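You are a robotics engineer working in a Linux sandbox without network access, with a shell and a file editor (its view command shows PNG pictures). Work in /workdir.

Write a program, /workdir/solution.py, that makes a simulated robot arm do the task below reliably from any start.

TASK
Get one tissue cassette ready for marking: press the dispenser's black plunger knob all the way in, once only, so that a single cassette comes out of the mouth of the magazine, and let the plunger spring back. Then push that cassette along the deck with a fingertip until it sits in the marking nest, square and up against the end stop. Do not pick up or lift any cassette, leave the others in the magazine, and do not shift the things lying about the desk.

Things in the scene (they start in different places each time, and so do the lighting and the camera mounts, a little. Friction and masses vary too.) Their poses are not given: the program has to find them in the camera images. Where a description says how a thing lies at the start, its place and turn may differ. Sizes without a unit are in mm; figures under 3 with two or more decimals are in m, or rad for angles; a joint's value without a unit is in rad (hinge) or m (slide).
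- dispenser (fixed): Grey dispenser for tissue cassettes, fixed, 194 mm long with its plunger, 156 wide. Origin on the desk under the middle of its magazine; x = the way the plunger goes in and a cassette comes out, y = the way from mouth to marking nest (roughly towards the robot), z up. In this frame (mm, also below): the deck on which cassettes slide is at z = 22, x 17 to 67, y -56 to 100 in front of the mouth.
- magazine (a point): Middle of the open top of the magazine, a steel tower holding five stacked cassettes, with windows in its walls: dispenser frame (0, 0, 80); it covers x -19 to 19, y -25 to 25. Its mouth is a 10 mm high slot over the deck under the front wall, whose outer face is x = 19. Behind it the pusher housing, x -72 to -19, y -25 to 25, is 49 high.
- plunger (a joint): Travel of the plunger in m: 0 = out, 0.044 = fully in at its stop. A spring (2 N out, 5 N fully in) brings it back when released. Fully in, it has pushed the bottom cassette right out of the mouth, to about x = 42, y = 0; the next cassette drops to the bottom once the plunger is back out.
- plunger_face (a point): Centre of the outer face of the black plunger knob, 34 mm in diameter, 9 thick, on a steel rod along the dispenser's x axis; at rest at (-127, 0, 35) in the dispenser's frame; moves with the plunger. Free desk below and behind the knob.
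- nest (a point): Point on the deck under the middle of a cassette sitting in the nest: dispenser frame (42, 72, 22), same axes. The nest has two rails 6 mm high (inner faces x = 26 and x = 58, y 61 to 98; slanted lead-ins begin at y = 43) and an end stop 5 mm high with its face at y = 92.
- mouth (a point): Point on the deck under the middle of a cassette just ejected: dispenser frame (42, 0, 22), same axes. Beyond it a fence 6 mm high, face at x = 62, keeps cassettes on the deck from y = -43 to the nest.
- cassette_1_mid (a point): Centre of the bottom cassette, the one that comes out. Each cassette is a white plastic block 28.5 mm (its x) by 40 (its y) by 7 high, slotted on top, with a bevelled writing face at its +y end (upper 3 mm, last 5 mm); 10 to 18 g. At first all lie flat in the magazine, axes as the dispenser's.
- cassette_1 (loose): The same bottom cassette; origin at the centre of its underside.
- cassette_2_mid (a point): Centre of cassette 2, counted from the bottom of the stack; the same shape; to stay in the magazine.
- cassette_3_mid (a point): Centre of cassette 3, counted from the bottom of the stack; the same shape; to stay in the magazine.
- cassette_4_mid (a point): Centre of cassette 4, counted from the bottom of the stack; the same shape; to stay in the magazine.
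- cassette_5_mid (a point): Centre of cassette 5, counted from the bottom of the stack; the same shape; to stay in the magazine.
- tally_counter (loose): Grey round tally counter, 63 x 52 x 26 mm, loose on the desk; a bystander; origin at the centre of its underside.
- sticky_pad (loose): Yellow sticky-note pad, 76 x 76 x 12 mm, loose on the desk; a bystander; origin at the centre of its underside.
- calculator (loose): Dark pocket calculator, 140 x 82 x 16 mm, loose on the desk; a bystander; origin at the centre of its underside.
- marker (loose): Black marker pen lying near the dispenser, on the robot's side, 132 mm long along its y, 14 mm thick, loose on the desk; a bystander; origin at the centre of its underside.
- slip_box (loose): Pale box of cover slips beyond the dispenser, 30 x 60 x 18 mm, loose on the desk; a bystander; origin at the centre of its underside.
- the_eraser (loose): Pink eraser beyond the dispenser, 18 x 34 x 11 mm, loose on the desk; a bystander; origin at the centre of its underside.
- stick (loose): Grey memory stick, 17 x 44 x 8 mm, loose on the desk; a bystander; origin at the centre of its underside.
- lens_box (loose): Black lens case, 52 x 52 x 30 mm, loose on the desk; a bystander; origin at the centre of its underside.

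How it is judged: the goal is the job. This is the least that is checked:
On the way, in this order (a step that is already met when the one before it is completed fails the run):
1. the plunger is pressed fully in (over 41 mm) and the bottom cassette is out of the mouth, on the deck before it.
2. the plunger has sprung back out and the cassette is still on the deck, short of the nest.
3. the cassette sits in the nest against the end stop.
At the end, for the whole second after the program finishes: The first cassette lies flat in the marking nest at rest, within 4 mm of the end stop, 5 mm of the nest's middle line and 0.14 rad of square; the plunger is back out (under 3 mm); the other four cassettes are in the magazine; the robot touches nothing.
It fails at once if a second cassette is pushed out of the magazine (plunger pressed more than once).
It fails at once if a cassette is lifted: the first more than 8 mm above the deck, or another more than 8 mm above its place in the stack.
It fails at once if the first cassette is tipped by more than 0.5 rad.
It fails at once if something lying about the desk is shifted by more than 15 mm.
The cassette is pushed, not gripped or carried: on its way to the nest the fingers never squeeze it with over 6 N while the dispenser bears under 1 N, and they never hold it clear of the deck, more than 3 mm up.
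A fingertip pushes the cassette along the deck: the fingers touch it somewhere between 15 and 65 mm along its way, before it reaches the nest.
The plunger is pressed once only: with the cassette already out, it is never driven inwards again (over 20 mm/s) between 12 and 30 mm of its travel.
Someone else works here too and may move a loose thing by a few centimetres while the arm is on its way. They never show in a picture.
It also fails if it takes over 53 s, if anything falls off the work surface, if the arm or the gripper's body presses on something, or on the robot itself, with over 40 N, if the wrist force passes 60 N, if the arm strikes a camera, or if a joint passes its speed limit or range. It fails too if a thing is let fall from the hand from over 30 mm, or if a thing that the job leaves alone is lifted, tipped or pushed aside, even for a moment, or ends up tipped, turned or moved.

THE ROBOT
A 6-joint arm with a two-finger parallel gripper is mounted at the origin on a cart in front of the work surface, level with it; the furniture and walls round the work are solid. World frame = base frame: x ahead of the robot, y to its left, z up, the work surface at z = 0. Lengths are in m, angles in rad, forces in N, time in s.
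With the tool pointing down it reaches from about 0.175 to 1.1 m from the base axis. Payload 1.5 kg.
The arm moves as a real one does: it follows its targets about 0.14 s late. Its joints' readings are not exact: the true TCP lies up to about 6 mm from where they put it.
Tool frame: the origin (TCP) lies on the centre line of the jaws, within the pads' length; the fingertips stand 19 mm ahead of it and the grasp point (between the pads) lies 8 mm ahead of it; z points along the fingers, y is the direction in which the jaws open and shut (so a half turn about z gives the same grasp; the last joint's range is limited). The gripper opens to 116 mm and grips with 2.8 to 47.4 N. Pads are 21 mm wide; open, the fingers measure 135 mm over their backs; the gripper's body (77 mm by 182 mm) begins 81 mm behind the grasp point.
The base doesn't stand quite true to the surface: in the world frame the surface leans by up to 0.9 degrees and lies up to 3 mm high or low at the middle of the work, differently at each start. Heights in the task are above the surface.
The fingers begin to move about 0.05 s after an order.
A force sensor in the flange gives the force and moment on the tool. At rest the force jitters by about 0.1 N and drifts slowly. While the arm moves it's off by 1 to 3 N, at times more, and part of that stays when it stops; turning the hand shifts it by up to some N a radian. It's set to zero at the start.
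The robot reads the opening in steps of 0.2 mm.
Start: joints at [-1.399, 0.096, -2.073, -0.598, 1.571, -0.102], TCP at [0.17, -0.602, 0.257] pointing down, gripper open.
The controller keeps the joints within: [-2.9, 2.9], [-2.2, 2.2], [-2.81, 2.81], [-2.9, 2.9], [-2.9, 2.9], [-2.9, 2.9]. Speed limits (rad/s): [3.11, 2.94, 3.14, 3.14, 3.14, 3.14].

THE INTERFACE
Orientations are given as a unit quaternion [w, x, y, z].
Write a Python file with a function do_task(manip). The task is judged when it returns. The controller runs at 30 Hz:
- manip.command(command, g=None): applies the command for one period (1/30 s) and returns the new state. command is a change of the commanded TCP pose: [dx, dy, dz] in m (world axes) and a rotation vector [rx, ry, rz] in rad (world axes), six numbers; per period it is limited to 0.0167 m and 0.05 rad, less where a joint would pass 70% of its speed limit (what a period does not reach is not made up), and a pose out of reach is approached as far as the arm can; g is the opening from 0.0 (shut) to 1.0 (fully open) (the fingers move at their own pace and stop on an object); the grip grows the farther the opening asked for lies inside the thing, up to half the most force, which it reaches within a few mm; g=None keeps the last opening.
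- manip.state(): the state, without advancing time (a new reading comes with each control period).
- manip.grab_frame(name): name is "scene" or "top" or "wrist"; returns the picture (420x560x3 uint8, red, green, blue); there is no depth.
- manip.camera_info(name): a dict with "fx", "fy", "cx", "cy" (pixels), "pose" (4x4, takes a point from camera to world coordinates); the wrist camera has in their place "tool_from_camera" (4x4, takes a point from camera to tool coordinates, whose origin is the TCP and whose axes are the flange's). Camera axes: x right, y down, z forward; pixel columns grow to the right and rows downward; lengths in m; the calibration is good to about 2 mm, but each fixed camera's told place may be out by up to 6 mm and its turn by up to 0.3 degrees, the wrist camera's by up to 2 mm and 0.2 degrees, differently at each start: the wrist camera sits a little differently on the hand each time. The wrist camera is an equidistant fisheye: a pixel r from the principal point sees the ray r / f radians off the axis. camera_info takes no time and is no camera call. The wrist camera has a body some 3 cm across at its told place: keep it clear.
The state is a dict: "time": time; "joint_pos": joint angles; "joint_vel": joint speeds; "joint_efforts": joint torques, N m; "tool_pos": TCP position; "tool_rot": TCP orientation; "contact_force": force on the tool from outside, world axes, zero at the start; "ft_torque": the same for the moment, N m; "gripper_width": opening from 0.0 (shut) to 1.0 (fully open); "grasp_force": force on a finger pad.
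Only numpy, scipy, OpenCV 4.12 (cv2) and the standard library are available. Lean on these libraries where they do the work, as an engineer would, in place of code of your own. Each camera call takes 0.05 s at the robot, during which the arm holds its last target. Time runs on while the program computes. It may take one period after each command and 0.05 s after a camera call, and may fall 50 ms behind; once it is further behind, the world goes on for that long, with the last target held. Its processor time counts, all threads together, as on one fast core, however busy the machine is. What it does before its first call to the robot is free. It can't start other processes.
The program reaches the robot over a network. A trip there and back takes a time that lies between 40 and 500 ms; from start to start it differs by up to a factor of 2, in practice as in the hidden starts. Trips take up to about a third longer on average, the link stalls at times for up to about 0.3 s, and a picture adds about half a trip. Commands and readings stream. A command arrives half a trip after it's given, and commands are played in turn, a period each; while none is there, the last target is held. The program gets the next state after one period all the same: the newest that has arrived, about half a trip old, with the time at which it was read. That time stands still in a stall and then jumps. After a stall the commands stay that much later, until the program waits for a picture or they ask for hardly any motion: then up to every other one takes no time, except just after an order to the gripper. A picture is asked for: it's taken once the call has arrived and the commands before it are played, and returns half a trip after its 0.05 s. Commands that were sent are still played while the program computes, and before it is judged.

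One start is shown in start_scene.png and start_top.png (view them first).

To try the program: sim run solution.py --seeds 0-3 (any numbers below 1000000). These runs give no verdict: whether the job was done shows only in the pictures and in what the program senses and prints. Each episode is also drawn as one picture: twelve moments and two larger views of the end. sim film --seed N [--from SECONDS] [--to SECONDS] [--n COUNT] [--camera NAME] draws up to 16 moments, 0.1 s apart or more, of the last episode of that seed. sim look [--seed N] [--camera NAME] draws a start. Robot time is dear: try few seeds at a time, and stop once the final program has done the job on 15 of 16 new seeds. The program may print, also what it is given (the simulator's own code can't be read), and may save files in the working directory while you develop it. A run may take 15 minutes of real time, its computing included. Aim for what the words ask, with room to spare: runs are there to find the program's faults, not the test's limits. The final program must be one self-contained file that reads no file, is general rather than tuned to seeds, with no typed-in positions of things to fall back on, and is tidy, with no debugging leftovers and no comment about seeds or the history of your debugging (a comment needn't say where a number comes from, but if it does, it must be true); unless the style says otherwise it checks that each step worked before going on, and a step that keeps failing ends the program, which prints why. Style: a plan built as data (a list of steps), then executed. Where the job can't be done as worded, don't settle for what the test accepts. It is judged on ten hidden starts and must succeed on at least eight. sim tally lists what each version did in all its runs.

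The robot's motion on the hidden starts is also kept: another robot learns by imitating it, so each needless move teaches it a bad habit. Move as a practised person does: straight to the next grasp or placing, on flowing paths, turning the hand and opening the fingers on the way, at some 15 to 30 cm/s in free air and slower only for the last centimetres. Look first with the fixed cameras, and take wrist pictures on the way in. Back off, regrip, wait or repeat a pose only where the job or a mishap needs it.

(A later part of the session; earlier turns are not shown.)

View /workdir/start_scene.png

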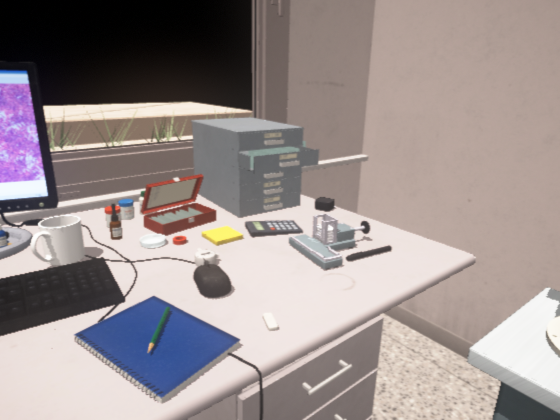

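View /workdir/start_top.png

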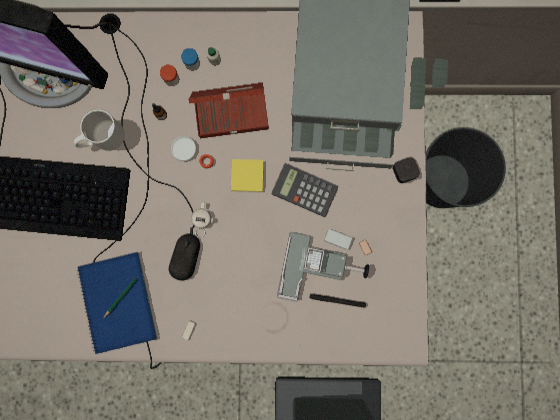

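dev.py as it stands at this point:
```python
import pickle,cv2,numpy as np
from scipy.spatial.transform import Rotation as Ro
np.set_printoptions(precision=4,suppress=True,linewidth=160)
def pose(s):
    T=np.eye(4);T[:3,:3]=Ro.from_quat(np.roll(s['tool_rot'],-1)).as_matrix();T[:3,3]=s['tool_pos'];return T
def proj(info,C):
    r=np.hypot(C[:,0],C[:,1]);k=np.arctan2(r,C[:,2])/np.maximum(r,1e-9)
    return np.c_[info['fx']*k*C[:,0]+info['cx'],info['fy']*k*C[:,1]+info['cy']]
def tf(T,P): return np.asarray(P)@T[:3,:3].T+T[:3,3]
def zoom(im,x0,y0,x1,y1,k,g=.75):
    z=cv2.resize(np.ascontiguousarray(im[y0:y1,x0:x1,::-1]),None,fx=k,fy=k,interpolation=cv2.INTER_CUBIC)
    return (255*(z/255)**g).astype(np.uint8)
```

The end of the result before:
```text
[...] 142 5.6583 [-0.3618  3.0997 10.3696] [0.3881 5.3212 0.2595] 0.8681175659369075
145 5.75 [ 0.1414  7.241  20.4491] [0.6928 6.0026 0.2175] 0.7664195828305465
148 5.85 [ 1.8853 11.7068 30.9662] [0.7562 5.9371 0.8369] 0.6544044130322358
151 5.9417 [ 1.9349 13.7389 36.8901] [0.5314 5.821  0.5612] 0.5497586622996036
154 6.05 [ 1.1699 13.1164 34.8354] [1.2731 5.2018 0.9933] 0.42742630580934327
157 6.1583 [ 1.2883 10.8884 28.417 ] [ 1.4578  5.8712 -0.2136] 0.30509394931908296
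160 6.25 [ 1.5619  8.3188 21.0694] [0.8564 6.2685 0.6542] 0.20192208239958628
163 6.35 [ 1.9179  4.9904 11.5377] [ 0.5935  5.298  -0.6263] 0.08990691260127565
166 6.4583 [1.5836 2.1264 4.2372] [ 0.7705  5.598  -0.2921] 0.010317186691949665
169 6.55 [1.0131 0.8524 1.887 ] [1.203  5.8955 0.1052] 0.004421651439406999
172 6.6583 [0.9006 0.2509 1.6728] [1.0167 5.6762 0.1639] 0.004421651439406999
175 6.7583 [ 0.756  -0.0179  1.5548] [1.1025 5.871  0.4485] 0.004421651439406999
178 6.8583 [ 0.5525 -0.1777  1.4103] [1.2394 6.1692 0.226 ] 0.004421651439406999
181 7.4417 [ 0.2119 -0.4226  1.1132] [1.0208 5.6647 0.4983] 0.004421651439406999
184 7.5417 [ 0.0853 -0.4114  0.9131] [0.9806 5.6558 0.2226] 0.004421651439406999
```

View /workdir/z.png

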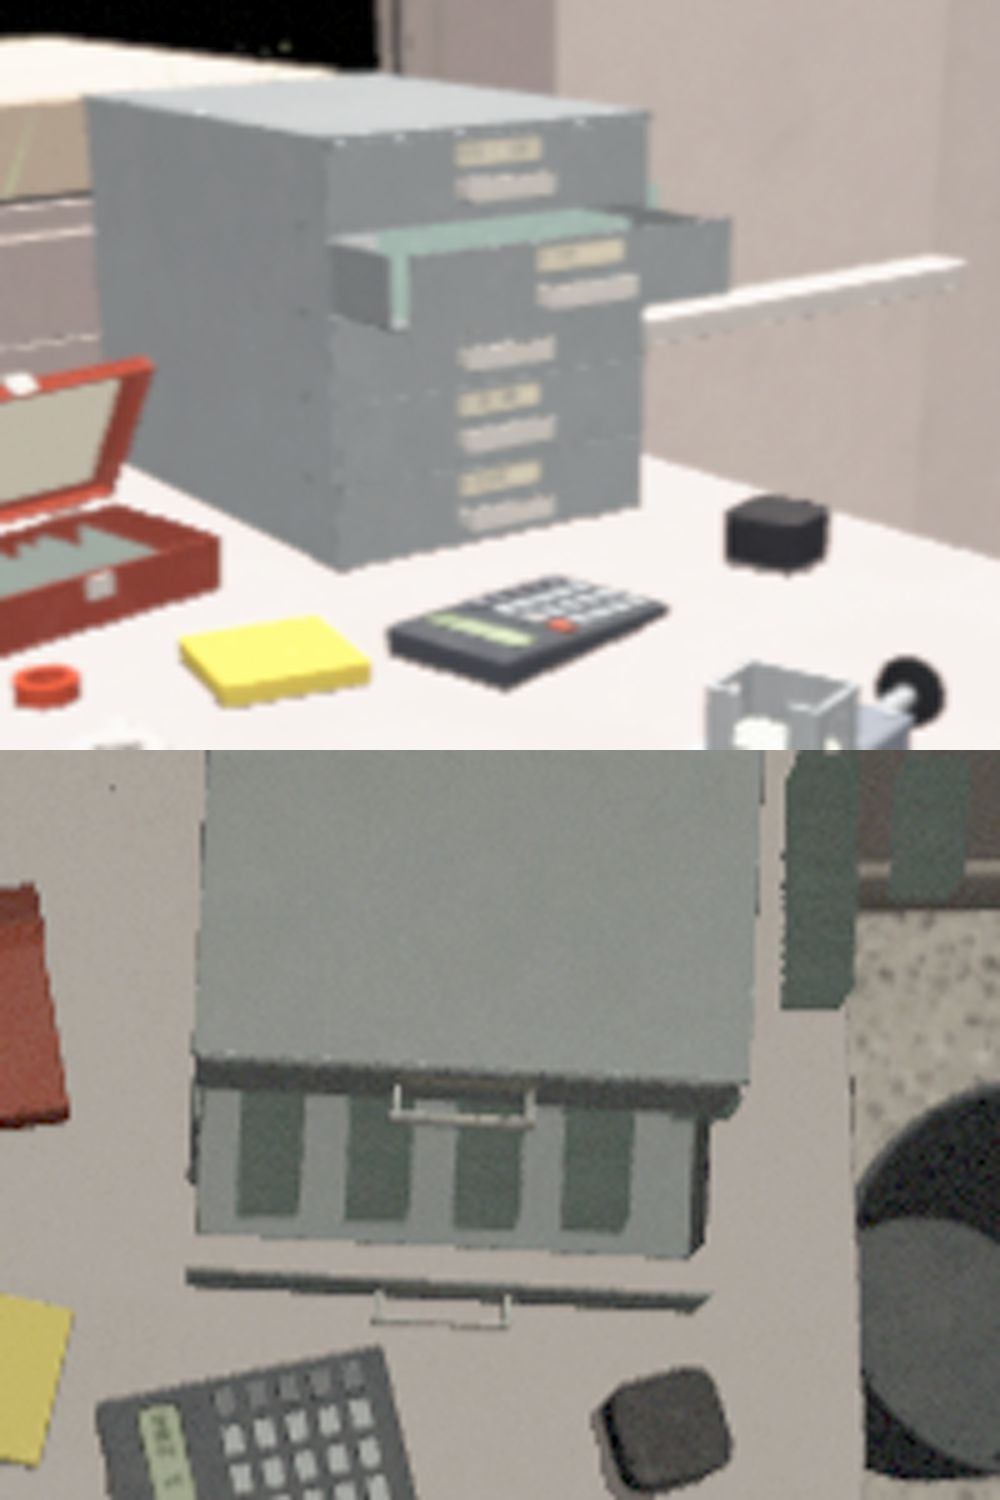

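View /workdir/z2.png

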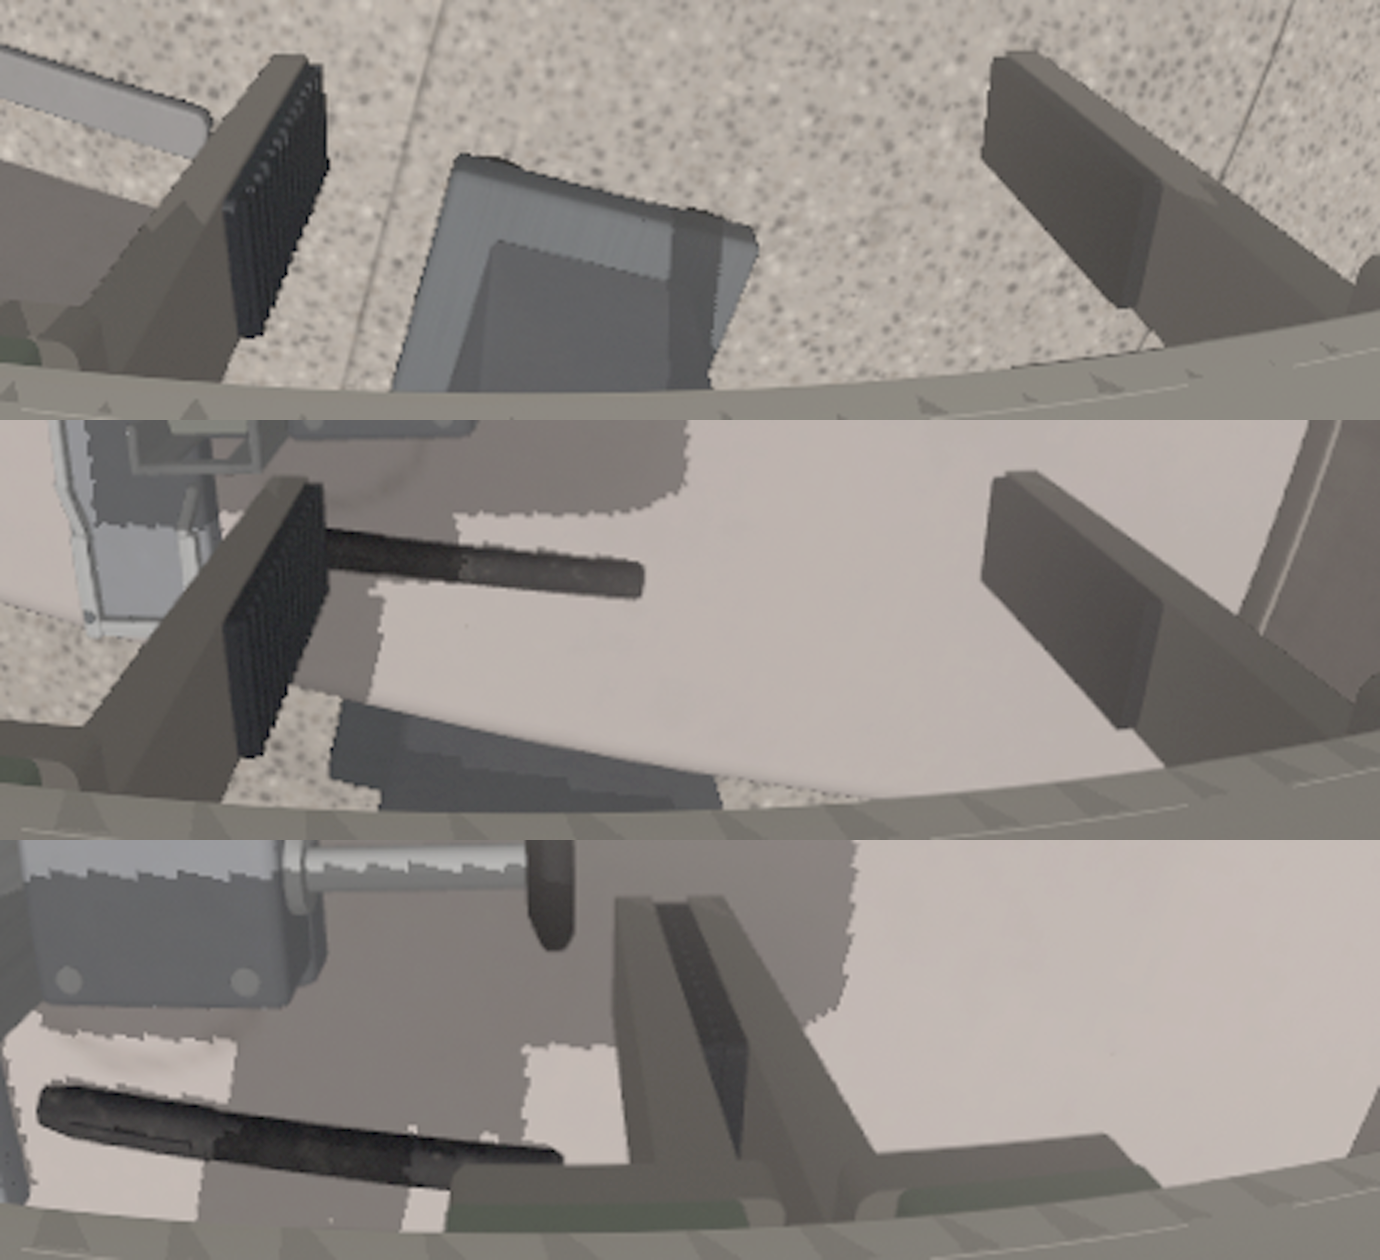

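```bash
cd /workdir; python3 -c "
from dev import *
d=pickle.load(open('data/probe2.pkl','rb'));I=d['info']
def ray(n,u,v):
    i=I[n];return i['pose'][:3,3],i['pose'][:3,:3]@[(u-i['cx'])/i['fx'],(v-i['cy'])/i['fy'],1]
def tri(a,b):
    o,r=ray('scene',180+a[0]/5,100+a[1]/5);p,q=ray('top',240+b[0]/5,40+(b[1]-750)/5)
    t=np.linalg.lstsq(np.c_[r,-q],p-o,rcond=None)[0];return o+r*t[0],p+q*t[1]
print(tri((408,255),(187,1272)),tri((732,217),(708,1297)),tri((545,290),(375,1320)),tri((637,283),(508,1326)),tri((330,140),(196,1052)))
o,r=ray('top',180+(640-416)/1.6,150+(440-352)/1.6);print(o+r*(.07-o[2])/r[2])
o,r=ray('top',180+(719-416)/1.6,150+(430-352)/1.6);print(o+r*(.035-o[2])/r[2])
i=I['wrist'];M=i['tool_from_camera']
def fr(u,v,ax,val):
    q=(np.array([100+(u+.5)/3-.5,220+(v%420+.5)/3-.5])-[i['cx'],i['cy']])/i['fx'];a=np.hypot(*q);r=M[:3,:3]@np.r_[q/a*np.sin(a),np.cos(a)]
    o=M[:3,3]*1e3+[1,2,0];return (o+r*(val-o[ax])/r[ax]).round(1)
print('pad',fr(223,205,1,-61),fr(1162,182,1,61),fr(262,335,1,-58),fr(1120,307,1,58))
print('metal inner',fr(215,230,1,-61),fr(150,330,1,-61),fr(1250,270,1,61))
for x in (10.5,11.5,12.5):print(x,fr(90,720,0,x),fr(1330,690,0,x),fr(875,1152,0,x),fr(660,1160,0,x))
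"
```

```text
(array([0.7577, 0.1391, 0.1906]), array([0.7581, 0.1397, 0.1907])) (array([ 0.7435, -0.0755,  0.1892]), array([ 0.7441, -0.0748,  0.1892])) (array([0.742 , 0.0624, 0.1658]), array([0.7407, 0.0609, 0.1657])) (array([0.7358, 0.0029, 0.163 ]), array([0.7376, 0.0047, 0.1631])) (array([0.8347, 0.1312, 0.2387]), array([0.8375, 0.1351, 0.2393]))
[0.6395 0.0448 0.07  ]
[ 0.6542 -0.073   0.035 ]
pad [  9.9 -61.  -37.7] [ 10.3  61.  -37.6] [ -9.2 -58.  -37.1] [ -8.3  58.  -38.3]
metal inner [  8.6 -61.  -42.2] [ 10.1 -61.  -67.8] [  8.8  61.  -60.8]
10.5 [ 10.5 -69.  -63.5] [ 10.5  69.4 -66.3] [ 10.5  11.3 -64.5] [ 10.5 -10.7 -64.2]
11.5 [ 11.5 -68.3 -65.2] [ 11.5  67.8 -67.9] [ 11.5  10.7 -66.1] [ 11.5 -10.9 -65.8]
12.5 [ 12.5 -67.5 -66.8] [ 12.5  66.2 -69.5] [ 12.5  10.2 -67.7] [ 12.5 -11.1 -67.5]
```

```bash
cd /workdir; cat > solution.py <<'E'
"""Eject one tissue cassette from the dispenser and slide it into the marking nest.

The top camera finds the dispenser roughly; wrist pictures then fix it relative to the
fingers by fitting the outlines of a solid model.  The shut fingers do both the pressing
and the pushing, and each stroke ends when the wrist feels the stop.  PLAN lists the steps.

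Models and waypoints are in mm in the dispenser's frame; poses are 4x4 matrices in mm.
"""
from collections import namedtuple
from itertools import product

import cv2
import numpy as np
from scipy.optimize import least_squares
from scipy.spatial.transform import Rotation

cv2.setNumThreads(1)


class StepFailed(Exception):
    """A step did not have the effect that it should have."""


# ---------------------------------------------------------------- geometry

def pose(position=(0, 0, 0), rotvec=(0, 0, 0)):
    matrix = np.eye(4)
    matrix[:3, :3] = Rotation.from_rotvec(rotvec).as_matrix()
    matrix[:3, 3] = position
    return matrix


def transform(matrix, points):
    return np.asarray(points, float) @ matrix[:3, :3].T + matrix[:3, 3]


def in_mm(matrix):
    matrix = np.array(matrix, float)
    matrix[:3, 3] *= 1000
    return matrix


def tool_pose(state):
    rotvec = Rotation.from_quat(np.roll(state["tool_rot"], -1)).as_rotvec()
    return pose(1000 * np.asarray(state["tool_pos"]), rotvec)


# ---------------------------------------------------------------- solid models
# A model is a list of convex solids (material, corner points), in drawing order.

DESK, PAINT, STEEL, DARK, WHITE, HIDDEN = range(6)


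def box(x, y, z, rounding=0.0):
    corners = np.array(list(product(x, y, z)), float)
    if not rounding:
        return corners
    outward = np.sign(corners - corners.mean(axis=0))
    fan = np.array(list(product((0, 1), repeat=3))[1:], float)
    fan /= np.linalg.norm(fan, axis=1, keepdims=True)
    return (corners[:, None] + rounding * outward[:, None] * (fan - 1)).reshape(-1, 3)


def rail(footprint, top):
    return np.array([(x, y, z) for x, y in footprint for z in (DECK_Z, top)], float)


def plunger_part(*rings):
    """A solid of revolution about the plunger's axis, from (x, radius) pairs."""
    turn = np.linspace(0, 2 * np.pi, 24, endpoint=False)
    return np.array([(x, r * np.cos(a), KNOB_Z + r * np.sin(a)) for x, r in rings for a in turn])


DECK_Z = 22.0
KNOB_X, KNOB_Z, STROKE = -127.0, 35.0, 44.0
MOUTH, NEST = (42.0, 0.0, DECK_Z), (42.0, 72.0, DECK_Z)
CASSETTE_LENGTH = 40.0
TIP_Z, FINGER_HALF_WIDTH, FINGER_THICKNESS, FULL_OPENING = 19.0, 10.5, 9.3, 116.0

KNOB = [(DARK, plunger_part((-127, 14), (-125, 17), (-120, 17), (-118, 14)))]
DISPENSER = [
    (PAINT, box((17, 67), (-56, 100), (0, DECK_Z), 2.5)),
    (PAINT, box((-72, 22), (-30, 30), (0, DECK_Z), 2.5)),
    (STEEL, box((62, 65.5), (-43, 44), (DECK_Z, 28))),
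    (STEEL, rail([(62, 43), (65.5, 44), (61.5, 62), (58, 61)], 28)),
    (STEEL, rail([(22, 43), (18.5, 44), (22.5, 62), (26, 61)], 28)),
    (STEEL, box((26, 58), (92, 98), (DECK_Z, 27))),
    (STEEL, box((58, 64), (61, 98), (DECK_Z, 28))),
    (STEEL, box((20, 26), (61, 98), (DECK_Z, 28))),
    (STEEL, plunger_part((-118, 4), (-72, 4))),
    *KNOB,
    (STEEL, box((-18.5, 18.5), (-24.5, 24.5), (DECK_Z, 49))),
    (PAINT, box((-72, -19), (-25, 25), (DECK_Z, 49), 2.5)),
    (STEEL, box((-18.5, 18.5), (-24.5, 24.5), (49, 80))),
]
CASSETTE = [(WHITE, np.vstack([box((-14.25, 14.25), (-20, 20), (0, 4)),
                               box((-14.25, 14.25), (-20, 15), (4, 7))]))]


def fingers(opening):
    """Both fingers with their pads, in the tool frame."""
    solids = []
    for side in (-1, 1):
        face, back = side * opening / 2, side * (opening / 2 + FINGER_THICKNESS)
        inner, width = face + side * 3, (-FINGER_HALF_WIDTH, FINGER_HALF_WIDTH)
        solids.append((DARK, box((-9.5, 9.5), (face, inner), (-38, TIP_Z - 1))))
        solids.append((DARK, np.vstack([box(width, (inner, back), (TIP_Z,)),
                                        box(width, (inner, back + side * 2), (-68,))])))
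    return solids


# ---------------------------------------------------------------- vision

Outline = namedtuple("Outline", "points pixels normals inside outside labels")
Fit = namedtuple("Fit", "pose support")

BRIGHTNESS = np.ones(3) / 3
REDNESS = np.array([1.0, 0.0, -1.0])


class View:
    """A pinhole picture, in which models are found by their outlines.

    Colours are kept as logarithms, so that differences between the channels ignore shadows.
    """

    def __init__(self, image, intrinsics, camera_pose, occluders=()):
        self.log = np.log(cv2.GaussianBlur(image.astype(np.float32), (0, 0), 0.6) + 4)
        self.intrinsics = intrinsics
        self.camera_pose = camera_pose
        self.camera_from_world = np.linalg.inv(camera_pose)
        self.hidden = np.zeros(image.shape[:2], np.uint8)
        for corners in occluders:
            cv2.fillConvexPoly(self.hidden, cv2.convexHull(np.int32(self.project(corners))), 1)
        self.hidden = cv2.dilate(self.hidden, np.ones((7, 7), np.uint8))
        self.hidden[[0, -1]] = self.hidden[:, [0, -1]] = 1

    def project(self, world_points):
        rays = transform(self.camera_from_world, world_points) @ self.intrinsics.T
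        return rays[:, :2] / rays[:, 2:]

    def on_level(self, pixel, height):
        """The world point at this height that is seen at this pixel."""
        origin = self.camera_pose[:3, 3]
        ray = self.camera_pose[:3, :3] @ np.linalg.solve(self.intrinsics, [*pixel, 1])
        return origin + ray * (height - origin[2]) / ray[2]

    def outline(self, model, model_pose, spacing=3.0):
        """Points of the model where the picture should change from one material to another."""
        owners = np.zeros_like(self.hidden)
        samples = []
        for index, (_, corners) in enumerate(model, 1):
            pixels = self.project(transform(model_pose, corners))
            hull = cv2.convexHull(np.float32(pixels), returnPoints=False)[:, 0]
            cv2.fillConvexPoly(owners, np.int32(np.rint(16 * pixels[hull])), index, shift=4)
            along = pixels[np.roll(hull, -1)] - pixels[hull]
            lengths = np.linalg.norm(along, axis=1)
            ends = np.cumsum(lengths)
            arc = np.arange(spacing / 2, ends[-1], spacing)
            side = np.searchsorted(ends, arc)
            share = ((ends[side] - arc) / lengths[side])[:, None]
            points = share * corners[hull[side]] + (1 - share) * corners[np.roll(hull, -1)[side]]
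            normals = along[side, ::-1] * (1, -1) / lengths[side, None]
            samples.append((points, normals, np.full(len(arc), index)))
        points, normals, owner = map(np.concatenate, zip(*samples))
        pixels = self.project(transform(model_pose, points))
        owners[self.hidden > 0] = len(model) + 1
        materials = np.array([DESK, *(material for material, _ in model), HIDDEN], np.uint8)

        def owner_at(offset):
            column, row = np.clip(np.rint(pixels + offset * normals), 0,
                                  np.array(owners.shape[::-1]) - 1).astype(int).T
            return owners[row, column]

        inside, outside = materials[owner], materials[owner_at(2.0)]
        keep = ((owner_at(-1.0) == owner) & (owner_at(2.0) < owner) & (inside != outside))
        return Outline(points[keep], pixels[keep], normals[keep], inside[keep], outside[keep],
                       materials[owners])

    def search(self, model, guesses, reach, halve=True):
        """The best of the guessed poses, each shifted sideways by up to `reach` pixels."""
        scale = 2 if halve else 1
        log = cv2.pyrDown(self.log) if halve else self.log
        slopes = []
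        for channel, soft in ((REDNESS, 0.012), (BRIGHTNESS, 0.08)):
            plane = log @ np.float32(channel)
            slope = np.dstack([cv2.Sobel(plane, -1, *d, scale=1 / 8) for d in ((1, 0), (0, 1))])
            slopes.append(slope / np.sqrt(soft ** 2 + (slope ** 2).sum(axis=2, keepdims=True)))
        margin = reach // scale
        field = cv2.copyMakeBorder(np.dstack(slopes), *[margin] * 4, cv2.BORDER_CONSTANT)
        best_score, best = -np.inf, None
        for guess in guesses:
            edge = self.outline(model, guess, spacing=scale)
            if len(edge.points) == 0:
                continue
            by_colour = np.isin(edge.inside, (PAINT, STEEL)) & (edge.outside == DESK)
            by_brightness = 1.0 * (edge.inside == DARK) - (edge.inside == WHITE)
            cells = np.rint(edge.pixels / scale).astype(int).clip(0, np.array(log.shape[1::-1]) - 1)
            (left, top), (right, bottom) = cells.min(axis=0), cells.max(axis=0) + 1
            template = np.zeros((bottom - top, right - left, 4), np.float32)
            template[cells[:, 1] - top, cells[:, 0] - left] = np.hstack(
                [edge.normals * by_colour[:, None], edge.normals * by_brightness[:, None]])
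            window = field[top:bottom + 2 * margin, left:right + 2 * margin]
            _, score, _, peak = cv2.minMaxLoc(cv2.matchTemplate(window, template, cv2.TM_CCORR))
            score /= np.count_nonzero(template.any(axis=2)) or 1
            if score > best_score:
                middle = transform(guess, edge.points.mean(axis=0))
                pixel = self.project([middle])[0] + scale * (np.array(peak) - margin)
                best_score, best = score, pose(self.on_level(pixel, middle[2]) - middle) @ guess
        if best is None:
            raise StepFailed("the thing looked for is out of the picture")
        return best

    def contrasts(self, edge):
        """For each outline point, the mix of colour channels that should rise outwards."""
        colours = np.zeros((HIDDEN + 1, 3))
        near = cv2.dilate(np.uint8(np.isin(edge.labels[::2, ::2], (PAINT, STEEL))),
                          np.ones((7, 7), np.uint8)) > 0
        labels, log = edge.labels[::2, ::2][near], self.log[::2, ::2][near]
        for material in (DESK, PAINT, STEEL):
            if np.any(labels == material):
                found = log[labels == material]
                colours[material] = np.median(found - found.mean(axis=1, keepdims=True), axis=0)
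        change = colours[edge.outside] - colours[edge.inside]
        mix = change / ((change ** 2).sum(axis=1, keepdims=True) + 0.03 ** 2)
        mix[edge.inside == DARK] = BRIGHTNESS / 0.7
        mix[edge.inside == WHITE] = -BRIGHTNESS / 0.4
        return mix

    def find_edges(self, edge, reach):
        """How far along its normal each point's edge lies, and how clear that edge is (0-1)."""
        steps = np.arange(-reach - 1.5, reach + 1.6, 0.5)
        grid = np.float32(edge.pixels[:, None] + steps[:, None] * edge.normals[:, None])
        profiles = cv2.remap(self.log, grid, None, cv2.INTER_LINEAR, borderMode=cv2.BORDER_REPLICATE)
        signal = np.einsum("nsc,nc->ns", profiles, self.contrasts(edge))
        rise, steps = signal[:, 4:] - signal[:, :-4], steps[2:-2]
        peak = 1 + np.argmax(rise[:, 1:-1], axis=1)
        before, at, after = (rise[np.arange(len(rise)), peak + k] for k in (-1, 0, 1))
        fraction = np.clip((after - before) / np.maximum(4 * at - 2 * before - 2 * after, 1e-6), -1, 1)
        return steps[peak] + 0.5 * fraction, np.clip(2 * at, 0, 1)

    def fit(self, model, guess, leeway, reaches=(5, 3, 2)):
        """Refine a pose; `leeway` is its expected error along and about the model's axes.

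        The support is the share of the outline that then lies on a clear edge.
        """
        def placed(change):
            return guess @ pose(*np.split(change * leeway, 2))

        def misses(change):
            pixels = self.project(transform(placed(change), edge.points))
            return ((pixels - edge.pixels) * edge.normals).sum(axis=1) - offsets

        change = np.zeros(6)
        for reach in reaches:
            edge = self.outline(model, placed(change))
            if len(edge.points) < 10:
                return Fit(guess, 0.0)
            offsets, clarity = self.find_edges(edge, reach)
            change = least_squares(lambda c: np.r_[clarity * misses(c), c], change, loss="cauchy",
                                   f_scale=reach / 4, ftol=1e-4, max_nfev=12).x
        return Fit(placed(change), np.mean((np.abs(misses(change)) < 1.2) & (clarity > 0.5)))


def intrinsics_of(info):
    return np.array([[info["fx"], 0, info["cx"]], [0, info["fy"], info["cy"]], [0, 0, 1]])


class WristCamera:
    """The fisheye, straightened into a pinhole picture that ends above the gripper's body."""
    INTRINSICS = np.array([[380.0, 0, 325], [0, 380, 200], [0, 0, 1]])
    SIZE = (650, 318)

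    def __init__(self, info):
        self.mount = in_mm(info["tool_from_camera"])
        self.maps = cv2.fisheye.initUndistortRectifyMap(
            intrinsics_of(info), np.zeros(4), np.eye(3), self.INTRINSICS, self.SIZE, cv2.CV_32FC1)

    def view(self, frame, tool, occluders=()):
        return View(cv2.remap(frame, *self.maps, cv2.INTER_LINEAR), self.INTRINSICS,
                    tool @ self.mount, [transform(tool, corners) for _, corners in occluders])
E
cat > t1.py <<'E'
from dev import *
import dev, time
import solution as S
def draw(v,items,k=3):
    im=np.exp(v.log)-4; im=(255*(im.clip(0,255)/255)**.75).astype(np.uint8)[...,::-1]
    im=cv2.resize(im,None,fx=k,fy=k,interpolation=cv2.INTER_CUBIC)
    for m,p in items:
        e=v.outline(m,p);o,c=v.find_edges(e,2)
        for q,a,b in zip(e.pixels,o,c):
            cv2.circle(im,tuple(np.int32(((q+.5)*k-.5)*16)),16,(0,255,0) if abs(a)<1 and b>.5 else (0,0,255) if b>.5 else (255,0,0),-1,cv2.LINE_AA,4)
    return im
def six(T): return np.r_[T[:3,3],np.degrees(Ro.from_matrix(T[:3,:3]).as_euler('xyz'))].round(2)
if __name__=='__main__':
    d=pickle.load(open('data/probe2.pkl','rb'));s=d['shots'];W=S.in_mm(np.load('data/W2.npy'))
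    cam=S.WristCamera(d['info']['wrist']);ims=[]
    for k in (1,2,0):
        v=cam.view(s[k]['wrist'],np.eye(4));F=S.fingers(116*(k!=2))
        f=v.fit(F,np.eye(4),np.array([3,3,3,0,0,0]),(6,3,2));print(six(f.pose),f.support)
    ims.append(draw(v,[(F,f.pose)]))
    cam.mount=np.linalg.inv(f.pose)@cam.mount
    for k in range(1,11):
        t=time.process_time()
        v=cam.view(s[k]['wrist'],S.tool_pose(s[k]['state']),S.fingers(116*s[k]['state']['gripper_width']))
        G=W@S.pose((12,-10,4),(0,0,.03))
        g=v.search(S.DISPENSER,[G@S.pose(rotvec=(0,0,a)) for a in (-.04,0,.04)],40);t1=time.process_time()
        f=v.fit(S.DISPENSER,g,np.array([10,10,10,.01,.01,.05]));print(k,six(g),six(f.pose),round(f.support,2),t1-t,time.process_time()-t1)
        if k in(2,10):ims.append(draw(v,[(S.DISPENSER,f.pose)]))
    cv2.imwrite('z.png',np.vstack([ims[0][600:],ims[1][300:],ims[2][450:]]))
E
OMP_NUM_THREADS=1 python3 t1.py
```

View /workdir/z.png

```text
[-0.72 -1.93  0.07  0.    0.    0.  ] 0.9028571428571428
[-1.75 -1.62  3.83  0.    0.    0.  ] 0.975609756097561
[-0.61 -2.01 -0.22  0.    0.    0.  ] 0.9771428571428571
1 [443.89 196.43  10.     0.36   0.36 105.17] [443.33 196.96   4.95   0.48  -0.69 105.67] 0.84 0.02480297900000006 0.019588144999999946
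2 [444.32 197.44  10.     0.36   0.36 105.17] [443.14 196.84   4.56   0.61  -0.32 105.63] 0.77 0.025967850000000015 0.02289750800000001
3 [445.74 192.46  10.     0.36   0.36 105.17] [443.65 202.51   4.21   0.4   -4.34 104.52] 1.0 0.015933572000000007 0.01935641499999996
4 [444.3  196.74  10.     0.36   0.36 105.17] [443.27 196.87   4.69   0.61  -0.08 105.7 ] 0.78 0.02515579999999995 0.02318297800000002
5 [438.   195.35  10.     0.37   0.35 107.46] [442.12 196.22   4.     1.67   0.36 105.51] 0.69 0.019803024999999974 0.02147006600000001
6 [442.52 197.23  10.     0.36   0.36 105.17] [442.11 196.2    3.87   2.11   0.35 105.49] 0.63 0.020379044999999985 0.023495307999999993
7 [442.82 197.03  10.     0.36   0.36 105.17] [442.53 197.54   7.04   0.52  -1.19 105.74] 0.77 0.022693626999999994 0.020175535999999994
8 [444.1  198.98  10.     0.36   0.36 105.17] [443.6  197.26   5.31   0.33   0.51 105.48] 0.76 0.02346613799999997 0.02065091600000002
9 [443.98 199.03  10.     0.36   0.36 105.17] [444.09 196.41   7.2    0.64   2.93 105.48] 0.81 0.022861977000000033 0.02178542699999997
10 [445.31 199.28  10.     0.36   0.36 105.17] [443.42 197.68   5.2    0.33  -0.06 105.75] 0.85 0.02445971899999999 0.020465595999999975
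```

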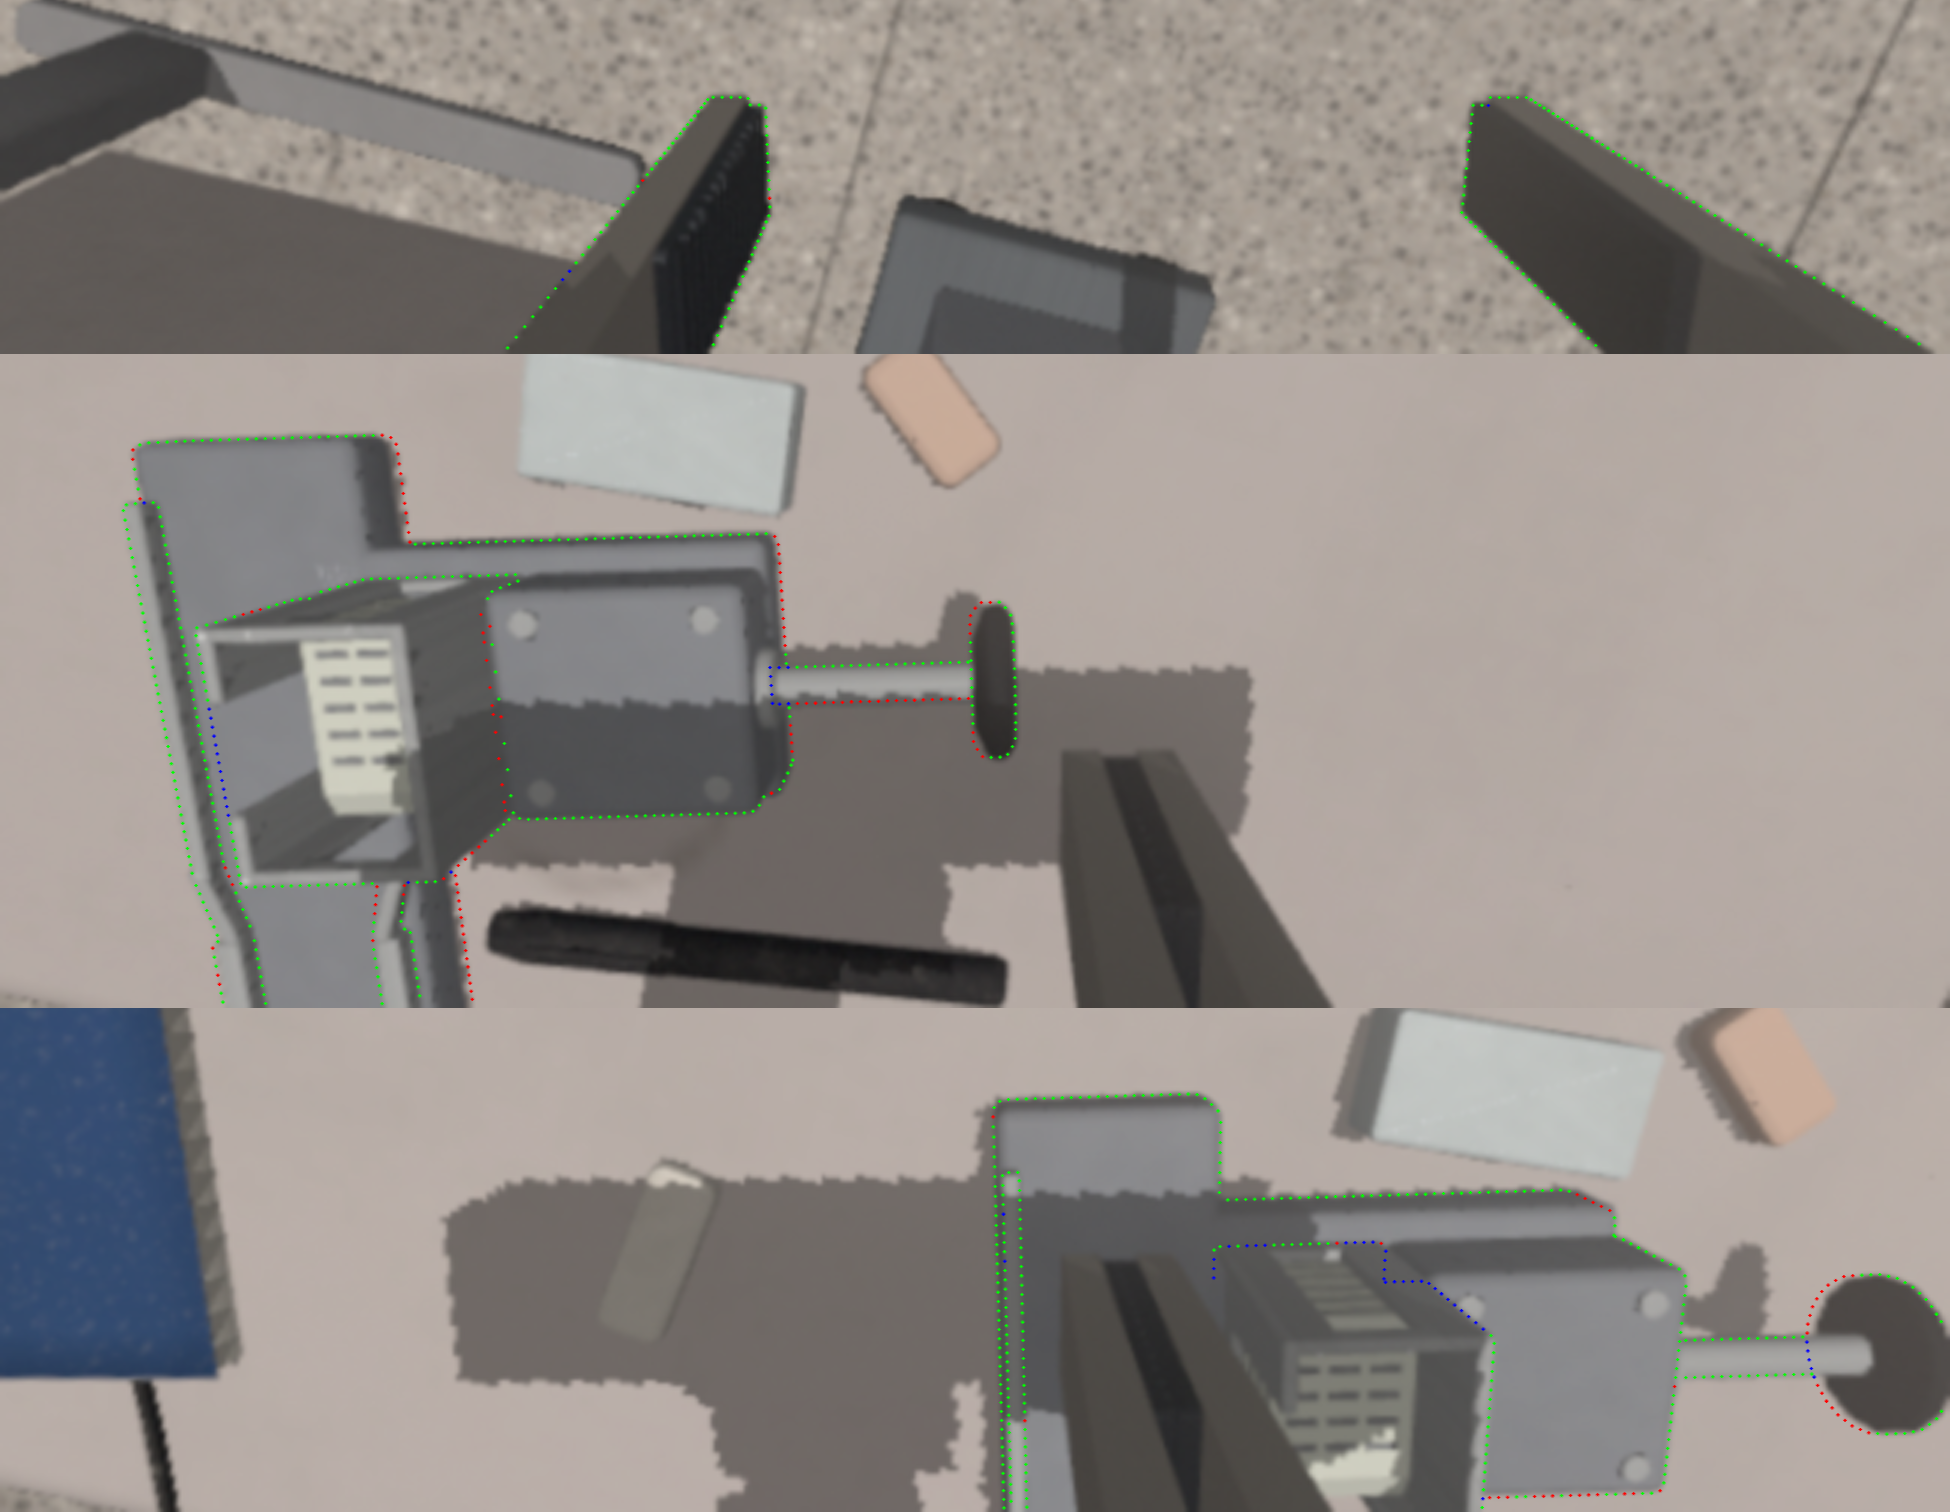

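```bash
cd /workdir; cat > bundle.py <<'E'
from t1 import *
from scipy.optimize import least_squares
from solution import box,rail,plunger_part,PAINT,STEEL,DARK
_tr=S.transform
S.transform=lambda M,P:_tr(M,np.asarray(P,float)[...,:3])
P0=dict(r=(2.5,1),rb=(2.5,1),rh=(2.5,1),bx=(-72,1),by=(30,1),fo=(65.5,1),fe=(44,1),ro=(6,1),lw=(3.5,1),ey=(98,1),rod=(4,1),mx=(18.5,1),my=(24.5,1),kr=(17,.5),ke=(14,3),ki=(-120,2),ko=(-125,2),kb=(-118,1),hy=(25,.3),dx0=(17,.3),dx1=(67,.3),dy0=(-56,.3),hx=(-72,.3))
def model(p):
    g=type('g',(),p)
    return [(PAINT, box((g.dx0,g.dx1), (g.dy0, 100), (0, 22), g.r)),
    (PAINT, box((g.bx, 22), (-g.by, g.by), (0, 22), g.rb)),
    (STEEL, box((62, g.fo), (-43, g.fe), (22, 28))),
    (STEEL, rail([(62, 43), (62+g.lw, 44), (58+g.lw, 62), (58, 61)], 28)),
    (STEEL, rail([(22, 43), (22-g.lw, 44), (26-g.lw, 62), (26, 61)], 28)),
    (STEEL, box((26, 58), (92, g.ey), (22, 27))),
    (STEEL, box((58, 58+g.ro), (61, 98), (22, 28))),
    (STEEL, box((26-g.ro, 26), (61, 98), (22, 28))),
    (STEEL, plunger_part((-118, g.rod), (-75, g.rod))),
    (DARK, plunger_part((-127, g.ke), (g.ko, g.kr), (g.ki, g.kr), (g.kb, g.ke))),
    (STEEL, box((-g.mx, g.mx), (-g.my, g.my), (22, 49))),
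    (PAINT, box((g.hx, -19), (-g.hy, g.hy), (22, 49), g.rh)),
    (STEEL, box((-g.mx, g.mx), (-g.my, g.my), (49, 80)))]
def bundle(groups):
    names=list(P0);m0=np.array([P0[n][0] for n in names],float);sg=np.array([P0[n][1] for n in names]);K=len(names)
    views=[(gi,v) for gi,(W,vs) in enumerate(groups) for v in vs];G=len(groups)
    x=np.zeros(K+6*G+6*len(views));sw=np.array([5,5,5,.02,.02,.02]);sv=np.array([.5,.5,.5,.002,.002,.002])
    def P(x,i):
        gi=views[i][0];return groups[gi][0]@S.pose(*np.split(x[K+6*gi:][:6]*sw,2))@S.pose(*np.split(x[K+6*G+6*i:][:6]*sv,2))
    for it,reach in enumerate((3,2,2,2)):
        cur=m0+sg*x[:K];M=model(dict(zip(names,cur)));Ms=[model(dict(zip(names,cur+.01*np.eye(K)[k]))) for k in range(K)]
        A=[(m,np.hstack([c]+[(Mk[j][1]-c)/.01 for Mk in Ms])) for j,(m,c) in enumerate(M)]
        E=[]
        for i,(gi,v) in enumerate(views):
            e=v.outline(A,P(x,i));E.append((e,*v.find_edges(e,reach)))
        def f(x):
            dd=m0+sg*x[:K]-cur;R=[]
            for i,(e,o,c) in enumerate(E):
                pts=e.points[:,:3]+np.einsum('nkc,k->nc',e.points[:,3:].reshape(-1,K,3),dd)
                R.append(c*(((views[i][1].project(_tr(P(x,i),pts))-e.pixels)*e.normals).sum(1)-o))
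            return np.r_[np.concatenate(R),x]
        x=least_squares(f,x,loss='cauchy',f_scale=.7,max_nfev=10).x
    print({n:round(float(a),2) for n,a in zip(names,m0+sg*x[:K])})
    for i in range(len(views)):print(views[i][0],six(P(x,i)))
    return model(dict(zip(names,m0+sg*x[:K])))
if __name__=='__main__':
    d=pickle.load(open('data/probe2.pkl','rb'));s=d['shots']
    cam=S.WristCamera(d['info']['wrist']);cam.mount=S.pose((.65,2,.1))@cam.mount
    W=S.pose((443.3,197,5),(0,0,np.radians(105.7)))
    vs=[cam.view(s[k]['wrist'],S.tool_pose(s[k]['state']),S.fingers(116*s[k]['state']['gripper_width'])) for k in (1,2,4,7,8,9,10)]
    M=bundle([(W,vs)])
    for v in vs:
        f=v.fit(M,W,np.array([10,10,10,.01,.01,.05]));print(six(f.pose),f.support)
E
OMP_NUM_THREADS=1 python3 bundle.py; for s in $(seq 16 45); do sim look --seed $s --camera top; done | tail -1
```

```text
{'r': 3.72, 'rb': 3.29, 'rh': 2.43, 'bx': -71.18, 'by': 30.26, 'fo': 65.37, 'fe': 44.0, 'ro': 5.47, 'lw': 3.84, 'ey': 96.93, 'rod': 4.41, 'mx': 18.19, 'my': 24.13, 'kr': 16.52, 'ke': 11.63, 'ki': -121.68, 'ko': -125.34, 'kb': -118.5, 'hy': 24.54, 'dx0': 18.55, 'dx1': 66.8, 'dy0': -55.76, 'hx': -71.85}
0 [443.67 196.53   6.26   0.49  -0.32 105.56]
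0 [443.44 196.6    5.4    0.47   0.03 105.58]
0 [443.54 196.71   5.41   0.48   0.1  105.59]
0 [443.11 196.16   5.71   0.87   0.55 105.63]
0 [443.46 197.57   8.09   0.12   0.16 105.45]
0 [443.94 197.28   9.05   0.53   2.37 105.46]
0 [443.68 197.93   5.86   0.52  -0.2  105.61]
[443.7  196.5    6.37   0.49  -0.28 105.57] 0.9250645994832042
[443.42 196.67   5.28   0.43  -0.04 105.56] 0.927734375
[443.54 196.73   5.36   0.45   0.1  105.59] 0.9502164502164502
[443.05 196.13   5.71   0.93   0.64 105.65] 0.8006134969325154
[443.48 197.56   8.24   0.05   0.33 105.46] 0.7261146496815286
[443.94 197.27   9.15   0.55   2.38 105.44] 0.8831168831168831
[443.6  197.93   5.92   0.79  -0.22 105.58] 0.859375
picture: /workdir/pics/look_47.png
```

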